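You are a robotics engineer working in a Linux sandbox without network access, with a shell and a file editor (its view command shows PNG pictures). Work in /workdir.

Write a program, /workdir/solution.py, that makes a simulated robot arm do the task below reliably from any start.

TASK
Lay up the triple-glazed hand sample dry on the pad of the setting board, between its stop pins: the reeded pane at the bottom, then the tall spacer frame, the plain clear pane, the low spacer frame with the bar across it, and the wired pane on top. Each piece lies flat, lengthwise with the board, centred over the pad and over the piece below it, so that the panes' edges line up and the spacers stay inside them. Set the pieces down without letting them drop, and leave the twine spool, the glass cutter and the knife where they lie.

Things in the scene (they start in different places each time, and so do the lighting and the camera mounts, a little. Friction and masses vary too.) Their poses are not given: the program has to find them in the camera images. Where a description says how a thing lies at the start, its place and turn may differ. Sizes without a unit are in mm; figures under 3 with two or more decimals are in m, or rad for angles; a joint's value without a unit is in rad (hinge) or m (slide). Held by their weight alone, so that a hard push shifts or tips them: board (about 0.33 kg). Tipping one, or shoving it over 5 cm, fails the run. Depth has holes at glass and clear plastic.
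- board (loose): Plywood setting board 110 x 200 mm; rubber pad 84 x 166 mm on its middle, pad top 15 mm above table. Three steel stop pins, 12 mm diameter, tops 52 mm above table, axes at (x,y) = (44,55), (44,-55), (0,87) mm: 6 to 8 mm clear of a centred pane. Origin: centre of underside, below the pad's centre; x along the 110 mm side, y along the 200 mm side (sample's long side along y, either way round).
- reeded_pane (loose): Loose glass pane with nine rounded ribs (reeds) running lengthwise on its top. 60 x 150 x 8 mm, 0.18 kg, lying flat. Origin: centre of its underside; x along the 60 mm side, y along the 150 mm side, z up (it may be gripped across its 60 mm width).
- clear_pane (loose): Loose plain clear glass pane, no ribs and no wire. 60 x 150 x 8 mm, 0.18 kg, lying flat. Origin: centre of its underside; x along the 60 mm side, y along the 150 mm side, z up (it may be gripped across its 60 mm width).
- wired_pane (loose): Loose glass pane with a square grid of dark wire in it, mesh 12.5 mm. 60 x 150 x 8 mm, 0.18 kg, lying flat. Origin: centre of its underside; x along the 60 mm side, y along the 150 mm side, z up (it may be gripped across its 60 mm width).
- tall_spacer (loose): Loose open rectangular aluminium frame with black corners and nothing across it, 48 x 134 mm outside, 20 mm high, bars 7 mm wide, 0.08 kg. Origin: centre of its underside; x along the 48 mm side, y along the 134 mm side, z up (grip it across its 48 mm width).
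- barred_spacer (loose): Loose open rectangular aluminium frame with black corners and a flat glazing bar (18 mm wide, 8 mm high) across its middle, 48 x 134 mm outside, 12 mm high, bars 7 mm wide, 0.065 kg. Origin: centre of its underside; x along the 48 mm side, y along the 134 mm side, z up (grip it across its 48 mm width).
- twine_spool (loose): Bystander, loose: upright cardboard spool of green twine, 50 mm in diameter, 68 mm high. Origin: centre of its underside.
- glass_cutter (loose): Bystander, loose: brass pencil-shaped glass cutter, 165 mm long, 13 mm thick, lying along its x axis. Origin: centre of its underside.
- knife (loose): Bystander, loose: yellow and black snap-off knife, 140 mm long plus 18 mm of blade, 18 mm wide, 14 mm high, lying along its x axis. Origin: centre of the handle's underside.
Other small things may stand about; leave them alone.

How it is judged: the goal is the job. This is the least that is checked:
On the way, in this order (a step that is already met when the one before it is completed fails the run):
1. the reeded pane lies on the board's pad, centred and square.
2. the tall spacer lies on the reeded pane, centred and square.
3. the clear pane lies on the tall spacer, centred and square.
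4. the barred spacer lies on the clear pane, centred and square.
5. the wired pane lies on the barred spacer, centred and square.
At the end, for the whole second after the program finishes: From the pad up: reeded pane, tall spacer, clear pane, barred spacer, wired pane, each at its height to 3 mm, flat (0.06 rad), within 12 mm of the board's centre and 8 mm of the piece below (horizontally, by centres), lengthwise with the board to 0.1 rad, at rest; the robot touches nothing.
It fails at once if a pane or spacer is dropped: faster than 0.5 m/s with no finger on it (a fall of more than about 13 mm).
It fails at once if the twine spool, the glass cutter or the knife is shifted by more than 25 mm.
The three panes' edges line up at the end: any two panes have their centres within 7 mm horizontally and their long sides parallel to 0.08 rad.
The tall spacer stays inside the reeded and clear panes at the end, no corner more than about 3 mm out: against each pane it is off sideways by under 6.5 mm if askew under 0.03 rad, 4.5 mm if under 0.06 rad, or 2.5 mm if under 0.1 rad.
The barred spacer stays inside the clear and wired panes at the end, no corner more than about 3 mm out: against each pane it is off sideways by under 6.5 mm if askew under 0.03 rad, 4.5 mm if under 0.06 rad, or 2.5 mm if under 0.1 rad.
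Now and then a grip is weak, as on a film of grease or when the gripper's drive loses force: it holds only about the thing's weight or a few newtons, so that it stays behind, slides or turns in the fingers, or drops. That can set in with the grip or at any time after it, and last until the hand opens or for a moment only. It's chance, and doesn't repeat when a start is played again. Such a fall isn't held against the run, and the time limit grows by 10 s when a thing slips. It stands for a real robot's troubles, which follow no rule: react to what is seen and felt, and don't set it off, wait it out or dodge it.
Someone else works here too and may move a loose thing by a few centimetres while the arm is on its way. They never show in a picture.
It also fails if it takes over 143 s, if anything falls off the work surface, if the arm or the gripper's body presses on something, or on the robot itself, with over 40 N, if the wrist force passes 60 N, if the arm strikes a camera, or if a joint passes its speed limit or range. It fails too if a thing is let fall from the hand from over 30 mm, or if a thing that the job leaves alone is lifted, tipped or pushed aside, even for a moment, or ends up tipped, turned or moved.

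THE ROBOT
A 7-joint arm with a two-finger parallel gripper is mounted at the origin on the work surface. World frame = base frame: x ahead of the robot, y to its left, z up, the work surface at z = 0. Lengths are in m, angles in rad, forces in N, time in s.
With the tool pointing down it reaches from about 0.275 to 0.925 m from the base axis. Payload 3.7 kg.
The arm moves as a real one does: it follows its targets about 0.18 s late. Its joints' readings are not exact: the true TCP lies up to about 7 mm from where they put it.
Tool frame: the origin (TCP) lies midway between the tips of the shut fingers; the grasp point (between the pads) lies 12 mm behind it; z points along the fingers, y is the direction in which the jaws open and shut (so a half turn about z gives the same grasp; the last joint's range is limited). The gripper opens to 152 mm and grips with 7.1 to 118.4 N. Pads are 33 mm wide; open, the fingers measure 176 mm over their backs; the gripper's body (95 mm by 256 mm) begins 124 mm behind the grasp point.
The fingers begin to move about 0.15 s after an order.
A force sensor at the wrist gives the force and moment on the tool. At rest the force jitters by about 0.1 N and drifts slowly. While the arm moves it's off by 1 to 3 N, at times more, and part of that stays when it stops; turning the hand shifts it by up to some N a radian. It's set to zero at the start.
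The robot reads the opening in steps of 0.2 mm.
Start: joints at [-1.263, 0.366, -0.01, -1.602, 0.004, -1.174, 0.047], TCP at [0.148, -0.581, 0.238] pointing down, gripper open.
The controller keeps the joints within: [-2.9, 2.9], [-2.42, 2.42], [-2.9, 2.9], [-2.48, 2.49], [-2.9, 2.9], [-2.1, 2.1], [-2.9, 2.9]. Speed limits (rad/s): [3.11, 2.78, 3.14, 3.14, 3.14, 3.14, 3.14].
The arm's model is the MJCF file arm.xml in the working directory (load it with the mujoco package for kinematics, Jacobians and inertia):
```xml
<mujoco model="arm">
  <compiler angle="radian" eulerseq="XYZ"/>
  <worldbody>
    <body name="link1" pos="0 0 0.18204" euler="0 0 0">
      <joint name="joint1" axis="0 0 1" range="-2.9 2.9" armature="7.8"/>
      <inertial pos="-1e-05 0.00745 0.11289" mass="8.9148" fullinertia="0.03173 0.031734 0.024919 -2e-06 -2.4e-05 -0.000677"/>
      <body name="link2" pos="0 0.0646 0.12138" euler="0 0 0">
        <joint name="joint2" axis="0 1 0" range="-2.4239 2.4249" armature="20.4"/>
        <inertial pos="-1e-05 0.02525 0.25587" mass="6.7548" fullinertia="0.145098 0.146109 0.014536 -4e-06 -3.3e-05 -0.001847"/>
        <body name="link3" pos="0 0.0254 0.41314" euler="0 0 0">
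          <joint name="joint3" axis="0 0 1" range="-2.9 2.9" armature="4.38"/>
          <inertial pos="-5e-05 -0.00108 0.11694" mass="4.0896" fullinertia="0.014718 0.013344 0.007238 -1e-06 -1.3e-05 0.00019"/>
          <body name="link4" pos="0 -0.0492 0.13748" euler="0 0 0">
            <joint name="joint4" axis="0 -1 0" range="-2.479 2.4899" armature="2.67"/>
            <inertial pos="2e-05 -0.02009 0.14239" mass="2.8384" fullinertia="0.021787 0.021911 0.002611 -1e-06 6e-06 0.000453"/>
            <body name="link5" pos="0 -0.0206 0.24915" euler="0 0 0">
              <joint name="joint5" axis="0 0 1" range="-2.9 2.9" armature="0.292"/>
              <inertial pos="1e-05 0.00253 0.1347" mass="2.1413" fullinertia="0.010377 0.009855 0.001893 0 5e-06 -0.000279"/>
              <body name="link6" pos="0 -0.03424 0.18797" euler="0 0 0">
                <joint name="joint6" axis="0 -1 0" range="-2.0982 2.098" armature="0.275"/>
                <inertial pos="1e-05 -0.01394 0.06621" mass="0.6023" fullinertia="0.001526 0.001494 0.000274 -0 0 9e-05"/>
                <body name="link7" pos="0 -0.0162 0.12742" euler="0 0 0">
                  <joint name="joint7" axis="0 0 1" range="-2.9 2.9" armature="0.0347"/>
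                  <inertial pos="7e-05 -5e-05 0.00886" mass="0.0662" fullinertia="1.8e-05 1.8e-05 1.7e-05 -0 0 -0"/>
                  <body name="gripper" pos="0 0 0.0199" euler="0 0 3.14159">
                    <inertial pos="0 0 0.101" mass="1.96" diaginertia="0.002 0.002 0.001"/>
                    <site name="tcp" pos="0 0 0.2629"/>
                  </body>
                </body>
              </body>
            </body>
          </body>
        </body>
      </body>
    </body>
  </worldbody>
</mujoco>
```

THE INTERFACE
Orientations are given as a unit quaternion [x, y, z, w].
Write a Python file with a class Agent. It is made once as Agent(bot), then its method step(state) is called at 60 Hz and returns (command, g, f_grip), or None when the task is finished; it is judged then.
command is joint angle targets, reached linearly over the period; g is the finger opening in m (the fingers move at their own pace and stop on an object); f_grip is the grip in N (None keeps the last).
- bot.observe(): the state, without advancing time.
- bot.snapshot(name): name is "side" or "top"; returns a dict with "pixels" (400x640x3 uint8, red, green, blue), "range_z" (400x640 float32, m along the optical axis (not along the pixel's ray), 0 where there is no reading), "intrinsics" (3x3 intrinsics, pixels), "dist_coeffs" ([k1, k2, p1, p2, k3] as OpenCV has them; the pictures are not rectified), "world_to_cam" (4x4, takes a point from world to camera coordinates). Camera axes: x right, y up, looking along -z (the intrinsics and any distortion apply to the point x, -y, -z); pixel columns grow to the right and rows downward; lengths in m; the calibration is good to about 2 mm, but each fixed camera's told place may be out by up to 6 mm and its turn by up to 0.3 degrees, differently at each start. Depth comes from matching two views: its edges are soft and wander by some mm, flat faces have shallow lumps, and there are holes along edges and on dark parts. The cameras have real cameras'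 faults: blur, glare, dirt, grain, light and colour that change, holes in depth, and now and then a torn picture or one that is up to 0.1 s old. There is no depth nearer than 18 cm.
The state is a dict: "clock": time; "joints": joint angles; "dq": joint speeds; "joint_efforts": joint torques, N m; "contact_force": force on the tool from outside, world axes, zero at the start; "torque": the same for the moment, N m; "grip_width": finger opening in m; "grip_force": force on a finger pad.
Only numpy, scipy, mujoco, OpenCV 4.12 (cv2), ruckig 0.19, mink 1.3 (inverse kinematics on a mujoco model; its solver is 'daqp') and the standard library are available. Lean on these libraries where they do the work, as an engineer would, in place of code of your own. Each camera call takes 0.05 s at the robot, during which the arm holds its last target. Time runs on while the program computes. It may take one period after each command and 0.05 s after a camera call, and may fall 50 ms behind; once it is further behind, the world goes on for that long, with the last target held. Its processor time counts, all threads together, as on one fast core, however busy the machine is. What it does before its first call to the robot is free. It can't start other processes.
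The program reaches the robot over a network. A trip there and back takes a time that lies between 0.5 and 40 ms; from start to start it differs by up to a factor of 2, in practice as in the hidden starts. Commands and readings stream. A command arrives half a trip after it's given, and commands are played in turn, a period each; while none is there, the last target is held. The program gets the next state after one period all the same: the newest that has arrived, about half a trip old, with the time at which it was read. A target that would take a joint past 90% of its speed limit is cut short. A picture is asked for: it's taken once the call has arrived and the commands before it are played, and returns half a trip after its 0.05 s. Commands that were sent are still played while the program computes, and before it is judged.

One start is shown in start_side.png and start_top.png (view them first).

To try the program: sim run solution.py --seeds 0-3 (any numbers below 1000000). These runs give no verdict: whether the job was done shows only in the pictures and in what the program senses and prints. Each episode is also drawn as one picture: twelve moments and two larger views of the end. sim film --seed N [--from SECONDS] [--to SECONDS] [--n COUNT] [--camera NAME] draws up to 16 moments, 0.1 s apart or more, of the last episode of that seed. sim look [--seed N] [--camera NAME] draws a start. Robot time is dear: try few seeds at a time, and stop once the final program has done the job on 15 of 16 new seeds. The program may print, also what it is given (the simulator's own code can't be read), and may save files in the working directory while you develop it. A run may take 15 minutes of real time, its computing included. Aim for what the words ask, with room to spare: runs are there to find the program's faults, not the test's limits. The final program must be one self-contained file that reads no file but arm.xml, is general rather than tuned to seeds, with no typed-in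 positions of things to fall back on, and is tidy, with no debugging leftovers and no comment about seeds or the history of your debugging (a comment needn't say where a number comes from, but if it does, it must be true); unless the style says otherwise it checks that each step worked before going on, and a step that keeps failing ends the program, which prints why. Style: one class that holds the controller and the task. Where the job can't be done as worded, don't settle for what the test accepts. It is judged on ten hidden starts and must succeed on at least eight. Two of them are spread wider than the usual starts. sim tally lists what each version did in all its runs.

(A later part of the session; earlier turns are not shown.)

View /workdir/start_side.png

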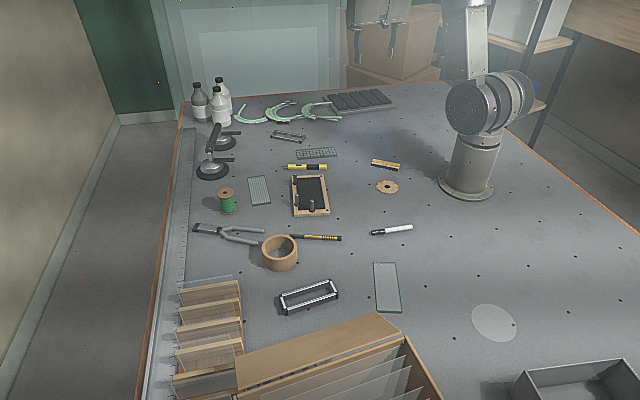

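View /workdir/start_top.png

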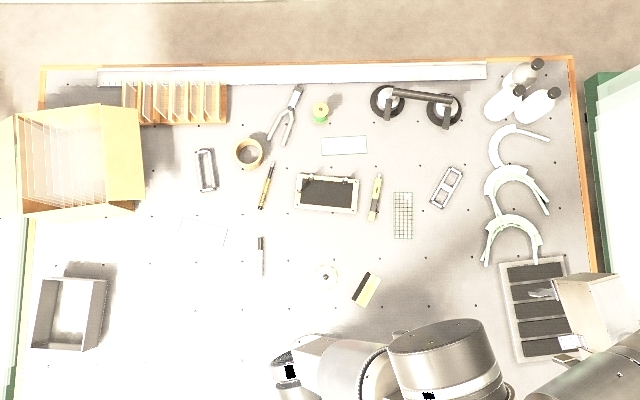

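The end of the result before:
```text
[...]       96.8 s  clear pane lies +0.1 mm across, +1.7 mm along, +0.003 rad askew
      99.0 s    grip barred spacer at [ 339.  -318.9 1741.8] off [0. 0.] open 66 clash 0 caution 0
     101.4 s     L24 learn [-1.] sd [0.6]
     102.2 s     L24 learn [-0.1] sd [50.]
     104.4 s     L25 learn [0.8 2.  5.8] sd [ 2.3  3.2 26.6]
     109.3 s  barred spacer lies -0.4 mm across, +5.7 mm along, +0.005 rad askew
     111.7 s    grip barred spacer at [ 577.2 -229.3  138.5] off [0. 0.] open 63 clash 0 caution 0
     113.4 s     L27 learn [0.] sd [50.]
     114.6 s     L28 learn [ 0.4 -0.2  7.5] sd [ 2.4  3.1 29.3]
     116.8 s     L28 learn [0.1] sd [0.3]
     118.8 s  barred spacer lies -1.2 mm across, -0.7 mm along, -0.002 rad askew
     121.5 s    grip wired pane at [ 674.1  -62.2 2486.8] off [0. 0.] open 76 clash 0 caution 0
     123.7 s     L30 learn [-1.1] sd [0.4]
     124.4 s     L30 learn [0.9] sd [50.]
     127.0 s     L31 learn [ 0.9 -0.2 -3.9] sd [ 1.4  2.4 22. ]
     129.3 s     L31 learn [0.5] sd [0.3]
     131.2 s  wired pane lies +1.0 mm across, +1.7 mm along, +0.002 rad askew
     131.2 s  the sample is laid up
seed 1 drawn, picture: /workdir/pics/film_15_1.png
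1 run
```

View /workdir/pics/film_15_1.png

```bash
cd /workdir; cat > lg.py <<'E'
import pickle,sys,numpy as np,mujoco
np.set_printoptions(precision=1,suppress=True,linewidth=200)
L=np.array(pickle.load(open('data/r%s.log'%sys.argv[1],'rb')));a,b=map(float,sys.argv[2:4]);n=int(sys.argv[4])
m=mujoco.MjModel.from_xml_path('arm.xml');d=mujoco.MjData(m)
for r in L[(L[:,0]>a)&(L[:,0]<b)][::n]:
    d.qpos[:]=r[14:21];mujoco.mj_kinematics(m,d)
    print('%.2f'%r[0],r[1:5]*1e3,d.site_xpos[0]*1e3,'F',r[5:8],'T',r[8:11]*100,'w %.1f f %.1f o %.0f'%(r[11]*1e3,r[12],r[13]*1e3))
E
python lg.py 0 53.2 57.8 5; python - <<'E'
import pickle,glob,numpy as np
for f in sorted(glob.glob('data/r0_*.pkl')):
    r=pickle.load(open(f,'rb'));print(f,r['t'],(r['things']['board'].pose*1e3).round(1) if r['things'] else '')
E
```

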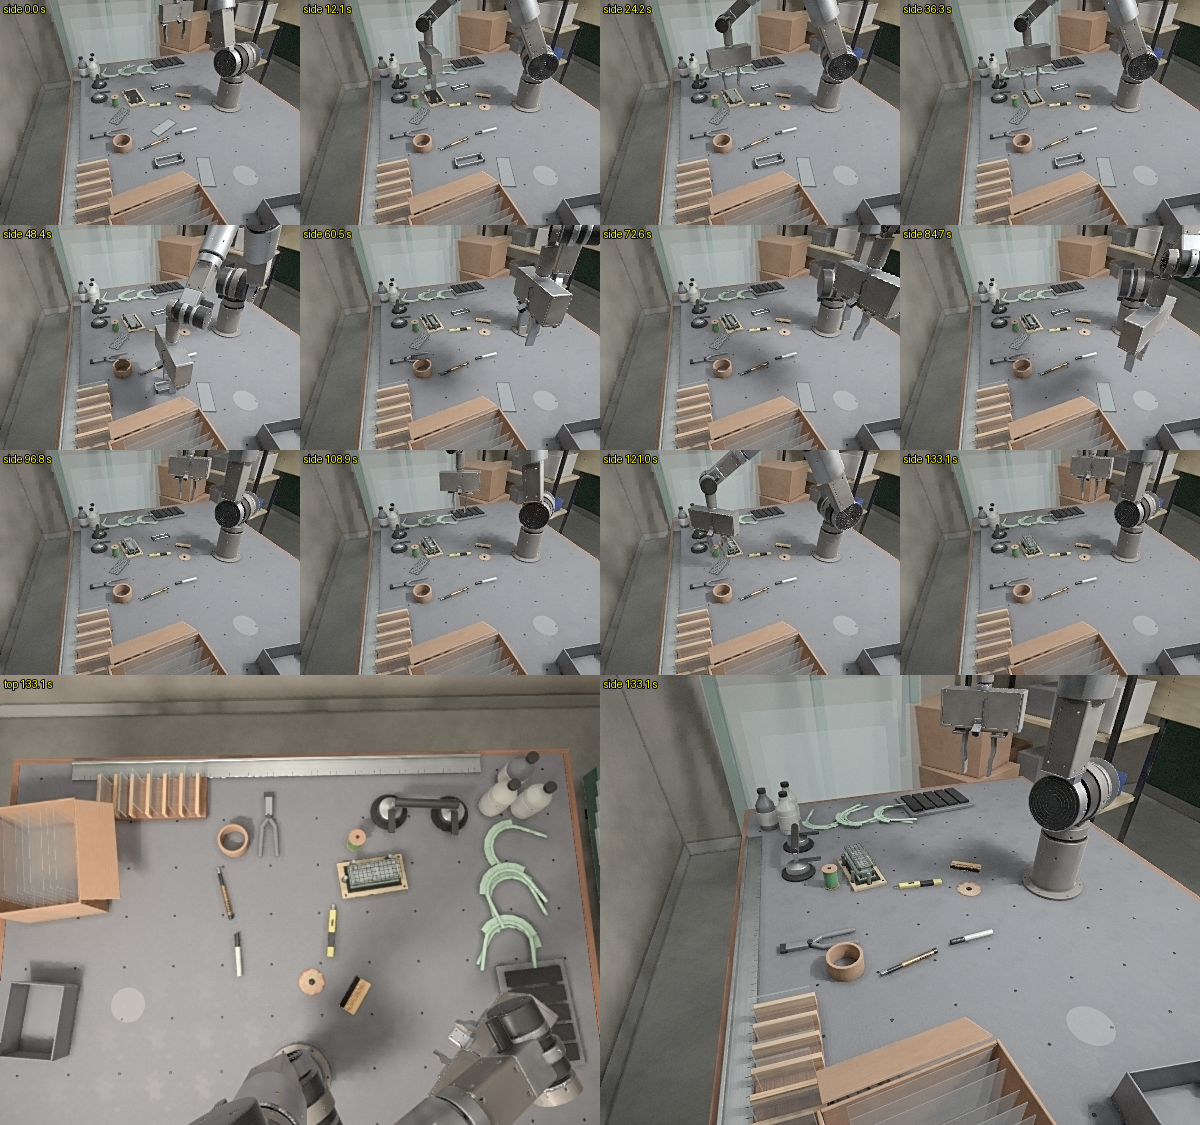

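```text
53.22 [ 563.3 -235.8   88.9  134.2] [ 562.3 -233.9   83.7] F [-0.4  0.9 -0.6] T [0.4 0.7 1. ] w 47.8 f 22.0 o 33
53.76 [ 563.2 -235.8   88.9  134.4] [ 561.8 -234.9   83. ] F [-1.   1.  -0.5] T [ 0.6 -0.1  1.4] w 47.8 f 22.0 o 33
53.84 [ 563.2 -235.    88.9  134.2] [ 561.6 -235.1   83. ] F [-0.5  0.8 -0.7] T [ 3.5 -1.3  1.4] w 47.8 f 22.0 o 33
53.92 [ 563.2 -235.    87.5  134.2] [ 561.4 -235.6   83.1] F [-0.7  0.7 -0.5] T [-0.6  0.6  1.4] w 47.8 f 22.0 o 33
54.01 [ 563.2 -235.    81.4  134.2] [ 561.3 -235.7   83.1] F [-0.6  0.8 -0.3] T [0.8 0.2 1. ] w 47.8 f 22.0 o 33
54.09 [ 563.2 -235.    74.8  134.2] [ 561.2 -235.7   82.7] F [-0.5  0.1 -0.1] T [ 1.5 -0.8  1.1] w 47.8 f 22.0 o 33
54.17 [ 563.2 -235.    68.1  134.2] [ 561.9 -235.9   80.2] F [-1.2  0.8  0.2] T [4.  7.6 1.2] w 47.8 f 22.0 o 33
54.26 [ 563.2 -235.    61.4  134.2] [ 564.6 -236.9   75.2] F [0.2 1.2 0.1] T [ -4.  -14.8   1.6] w 47.8 f 22.0 o 33
54.34 [ 563.2 -235.    54.8  134.2] [ 563.7 -236.6   67.9] F [-0.1  1.4 -0.5] T [ 1.  -0.6  1.4] w 47.8 f 22.0 o 33
54.42 [ 563.2 -235.    48.1  134.2] [ 562.2 -236.    60.3] F [-0.4 -0.1 -0.2] T [1.7 1.8 0.7] w 47.8 f 22.0 o 33
54.51 [ 563.2 -235.    41.4  134.2] [ 561.4 -235.7   53.2] F [-0.4  1.  -0. ] T [1.8 0.9 1.4] w 47.8 f 22.0 o 33
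54.59 [ 563.2 -235.    34.8  134.2] [ 561.  -235.6   46.3] F [-0.2  0.6 -0.7] T [ 0.9 -0.6  0.8] w 47.8 f 22.0 o 33
54.67 [ 563.2 -235.    29.6  134.2] [ 560.8 -235.5   39.7] F [-0.9  0.6 -0.7] T [ 1.1 -0.5  0.7] w 47.8 f 22.0 o 33
54.76 [ 563.2 -235.    29.1  134.2] [ 560.6 -235.5   33.1] F [-0.5  0.8 -1. ] T [ 0.2 -1.3  1.1] w 47.8 f 22.0 o 33
54.84 [ 563.2 -235.    29.1  134.2] [ 560.2 -235.3   27.5] F [-0.4  0.9 -1.7] T [ 1.4 -0.4  1.3] w 47.8 f 22.0 o 33
54.92 [ 563.2 -235.    29.1  134.2] [ 559.9 -235.2   24.4] F [-0.9  0.7 -1.6] T [1.6 1.  1.1] w 47.8 f 22.0 o 33
55.01 [ 563.2 -235.    29.1  134.2] [ 560.1 -235.3   23.7] F [-0.3  1.2 -0.9] T [ 1.  -0.2  0.9] w 47.8 f 22.0 o 33
55.09 [ 563.2 -235.    29.1  134.2] [ 560.5 -235.4   23.6] F [-0.6  1.1 -0.6] T [ 1.1 -1.2  1.1] w 47.8 f 22.0 o 33
55.17 [ 563.2 -235.    28.7  134.2] [ 560.5 -235.4   23.6] F [-0.6  0.6 -0.7] T [-4.6  1.   0.5] w 47.8 f 22.0 o 33
55.26 [ 563.2 -235.    28.4  134.2] [ 560.8 -234.9   23.5] F [-0.5  1.2 -0.7] T [0.3 0.2 1. ] w 47.8 f 22.0 o 33
55.34 [ 563.2 -235.    28.1  134.2] [ 561.  -234.5   23.5] F [-0.2  1.1 -0.6] T [ 2.1 -0.4  1.1] w 47.8 f 22.0 o 33
55.42 [ 563.2 -235.    27.7  134.2] [ 561.2 -234.2   23.4] F [-0.4  1.  -0.3] T [ 1.3 -0.4  1. ] w 47.8 f 22.0 o 33
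55.51 [ 563.2 -235.    27.4  134.2] [ 561.3 -234.2   23.3] F [-0.3  0.9 -0.3] T [ 0.5 -2.   0.9] w 47.8 f 22.0 o 33
55.59 [ 563.2 -235.    27.1  134.2] [ 561.1 -234.1   22.5] F [-0.3  1.  -0.4] T [ 1.  -0.2  1.1] w 47.8 f 22.0 o 33
55.67 [ 563.2 -235.    26.7  134.2] [ 560.9 -234.    21.8] F [-0.6  1.3 -0.6] T [1.5 0.2 0.5] w 47.8 f 22.0 o 33
55.76 [ 563.2 -235.    26.4  134.2] [ 560.8 -234.    21.4] F [-0.6  1.  -0.5] T [ 0.9 -0.6  1. ] w 47.8 f 22.0 o 33
55.84 [ 563.2 -235.    26.1  134.2] [ 560.9 -234.    21.1] F [-0.4  1.  -0.5] T [ 0.9 -0.8  1.4] w 47.8 f 22.0 o 33
55.92 [ 563.2 -235.    25.7  134.2] [ 560.9 -234.    20.8] F [-0.3  1.2 -0.6] T [ 1.5 -0.7  1.2] w 47.8 f 22.0 o 33
56.01 [ 563.2 -235.    25.4  134.2] [ 560.9 -234.    20.5] F [-0.5  1.  -0.6] T [ 1.3 -1.   0.5] w 47.8 f 22.0 o 33
56.09 [ 563.2 -235.    25.1  134.2] [ 560.9 -234.    20.2] F [-0.3  1.1 -0.5] T [ 1.1 -0.3  1.2] w 47.8 f 22.0 o 33
56.17 [ 563.2 -235.    24.7  134.2] [ 560.9 -234.    19.9] F [-0.5  1.1 -0.6] T [ 0.9 -1.2  1. ] w 47.8 f 22.0 o 33
56.26 [ 563.2 -235.    24.4  134.2] [ 560.9 -234.    19.6] F [-0.1  1.  -0.6] T [ 1.6 -0.1  1. ] w 47.8 f 22.0 o 33
56.34 [ 563.2 -235.    24.1  134.2] [ 560.9 -234.    19.2] F [-0.7  1.  -0.5] T [ 2.  -0.8  1.6] w 47.8 f 22.0 o 33
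56.42 [ 563.2 -235.    23.7  134.2] [ 560.9 -234.    18.9] F [-0.4  1.  -0.5] T [ 1.2 -0.4  1.1] w 47.8 f 22.0 o 33
56.51 [ 563.2 -235.    23.4  134.2] [ 560.9 -234.    18.6] F [-0.4  1.  -0.6] T [ 0.9 -0.7  1. ] w 47.8 f 22.0 o 33
56.59 [ 563.2 -235.    23.1  134.2] [ 560.9 -234.    18.2] F [-0.3  0.9 -0.2] T [ 2.7 -1.3  0.6] w 47.8 f 22.1 o 33
56.67 [ 563.2 -235.    24.3  134.2] [ 560.9 -234.    18.2] F [-1.2  1.7  8.2] T [35.2  8.1  4. ] w 47.8 f 25.8 o 33
56.76 [ 563.2 -235.    24.3  134.2] [ 560.9 -234.    18.2] F [-1.3  1.9  8.1] T [36.4  7.7  3.8] w 47.8 f 25.7 o 64
56.84 [ 563.2 -235.    24.3  134.2] [ 560.9 -234.    18.2] F [-1.4  1.8  8. ] T [37.1  7.7  4.4] w 47.8 f 25.7 o 64
56.92 [ 563.2 -235.    24.3  134.2] [ 560.6 -234.1   18.1] F [-10.2  -0.5  12. ] T [-21.2 186.1   2.1] w 51.5 f 5.6 o 64
57.01 [ 563.2 -235.    24.6  134.2] [ 560.7 -234.1   18.2] F [-6.4 -0.5 10.9] T [-26.4 123.2  -0.7] w 61.4 f 5.3 o 64
57.09 [ 563.2 -235.    30.3  134.2] [ 560.7 -234.1   18.2] F [-6.2  0.3 11.2] T [-15.8 125.2   0.2] w 63.2 f 5.6 o 64
57.17 [ 563.2 -235.    46.4  134.2] [ 560.7 -234.1   18.2] F [-6.9  0.3 11.6] T [-19.6 143.9  -0.1] w 63.7 f 5.7 o 64
57.26 [ 563.2 -235.    66.9  134.2] [ 560.1 -233.7   18.4] F [ 2.4  1.  -2.9] T [ -8.3 -36.4   0.7] w 63.7 f 0.0 o 64
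57.34 [ 563.2 -235.    83.   134.2] [ 554.  -231.4   24.3] F [-1.8  3.4 -3.7] T [12.7 13.1  0.9] w 63.9 f 0.0 o 64
57.42 [ 563.2 -235.    88.6  134.2] [ 553.3 -231.2   39.7] F [-1.4  1.9 -0.2] T [ 7.3 -1.5  1. ] w 63.9 f 0.0 o 64
57.51 [ 563.2 -235.    88.9  134.3] [ 555.6 -232.1   56.9] F [-0.4  0.7  2.4] T [ 0.5 -6.5  1.4] w 63.9 f 0.0 o 64
57.59 [ 563.6 -232.5   89.3  138.3] [ 557.4 -232.8   69.2] F [-1.1  0.2  1.4] T [-0.7 -1.6  1.3] w 63.9 f 0.0 o 64
57.67 [ 565.6 -219.4   91.4  159.5] [ 558.8 -233.3   76. ] F [0.1 0.3 1.1] T [-1.6 -4.3  0.7] w 63.9 f 0.0 o 64
57.76 [ 569.  -189.6   96.3  207.8] [ 559.5 -232.    79. ] F [-0.4 -0.6  0.4] T [-20.8   0.6   0.3] w 63.9 f 0.0 o 64
data/r0_00.pkl 0.0 
data/r0_01.pkl 3.35 [ 557.1 -240.1  136.7]
data/r0_02.pkl 10.375 [ 557.1 -240.1  136.7]
data/r0_03.pkl 12.6333 [ 557.1 -240.1  136.7]
data/r0_04.pkl 14.8583 [ 557.1 -240.1  136.7]
data/r0_05.pkl 21.0 [ 557.1 -240.1  136.7]
data/r0_06.pkl 23.9 [ 563.  -239.   121.6]
data/r0_07.pkl 27.525 [ 563.  -239.   121.6]
data/r0_08.pkl 33.1167 [ 563.  -239.   121.6]
data/r0_09.pkl 36.0417 [ 563.3 -236.6  135.4]
data/r0_10.pkl 39.2833 [ 563.3 -236.6  135.4]
data/r0_11.pkl 44.8167 [ 563.3 -236.6  135.4]
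data/r0_12.pkl 47.0417 [ 563.3 -235.9  134.2]
data/r0_13.pkl 53.2667 [ 563.3 -235.9  134.2]
data/r0_14.pkl 59.3583 [ 563.3 -235.9  134.2]
data/r0_15.pkl 62.25 [ 569.8 -235.3  134.3]
data/r0_16.pkl 65.55 [ 569.8 -235.3  134.3]
data/r0_17.pkl 71.675 [ 569.8 -235.3  134.3]
data/r0_18.pkl 74.5833 [ 576.9 -234.2  133.9]
data/r0_19.pkl 77.9417 [ 576.9 -234.2  133.9]
data/r0_20.pkl 83.3167 [ 576.9 -234.2  133.9]
data/r0_21.pkl 85.7 [ 577.9 -234.4  133.1]
data/r0_22.pkl 92.3083 [ 577.9 -234.4  133.1]
data/r0_23.pkl 96.85 [ 577.9 -234.4  133.1]
data/r0_24.pkl 99.0083 [ 578.3 -234.6  131.4]
data/r0_25.pkl 104.4 [ 578.3 -234.6  131.4]
data/r0_26.pkl 109.35 [ 578.3 -234.6  131.4]
data/r0_27.pkl 111.6583 [ 578.3 -234.8  133.7]
data/r0_28.pkl 114.6333 [ 578.3 -234.8  133.7]
data/r0_29.pkl 118.7917 [ 578.3 -234.8  133.7]
data/r0_30.pkl 121.4833 [ 578.4 -234.8  134.1]
data/r0_31.pkl 126.95 [ 578.4 -234.8  134.1]
data/r0_32.pkl 131.2417 [ 578.4 -234.8  134.1]
```

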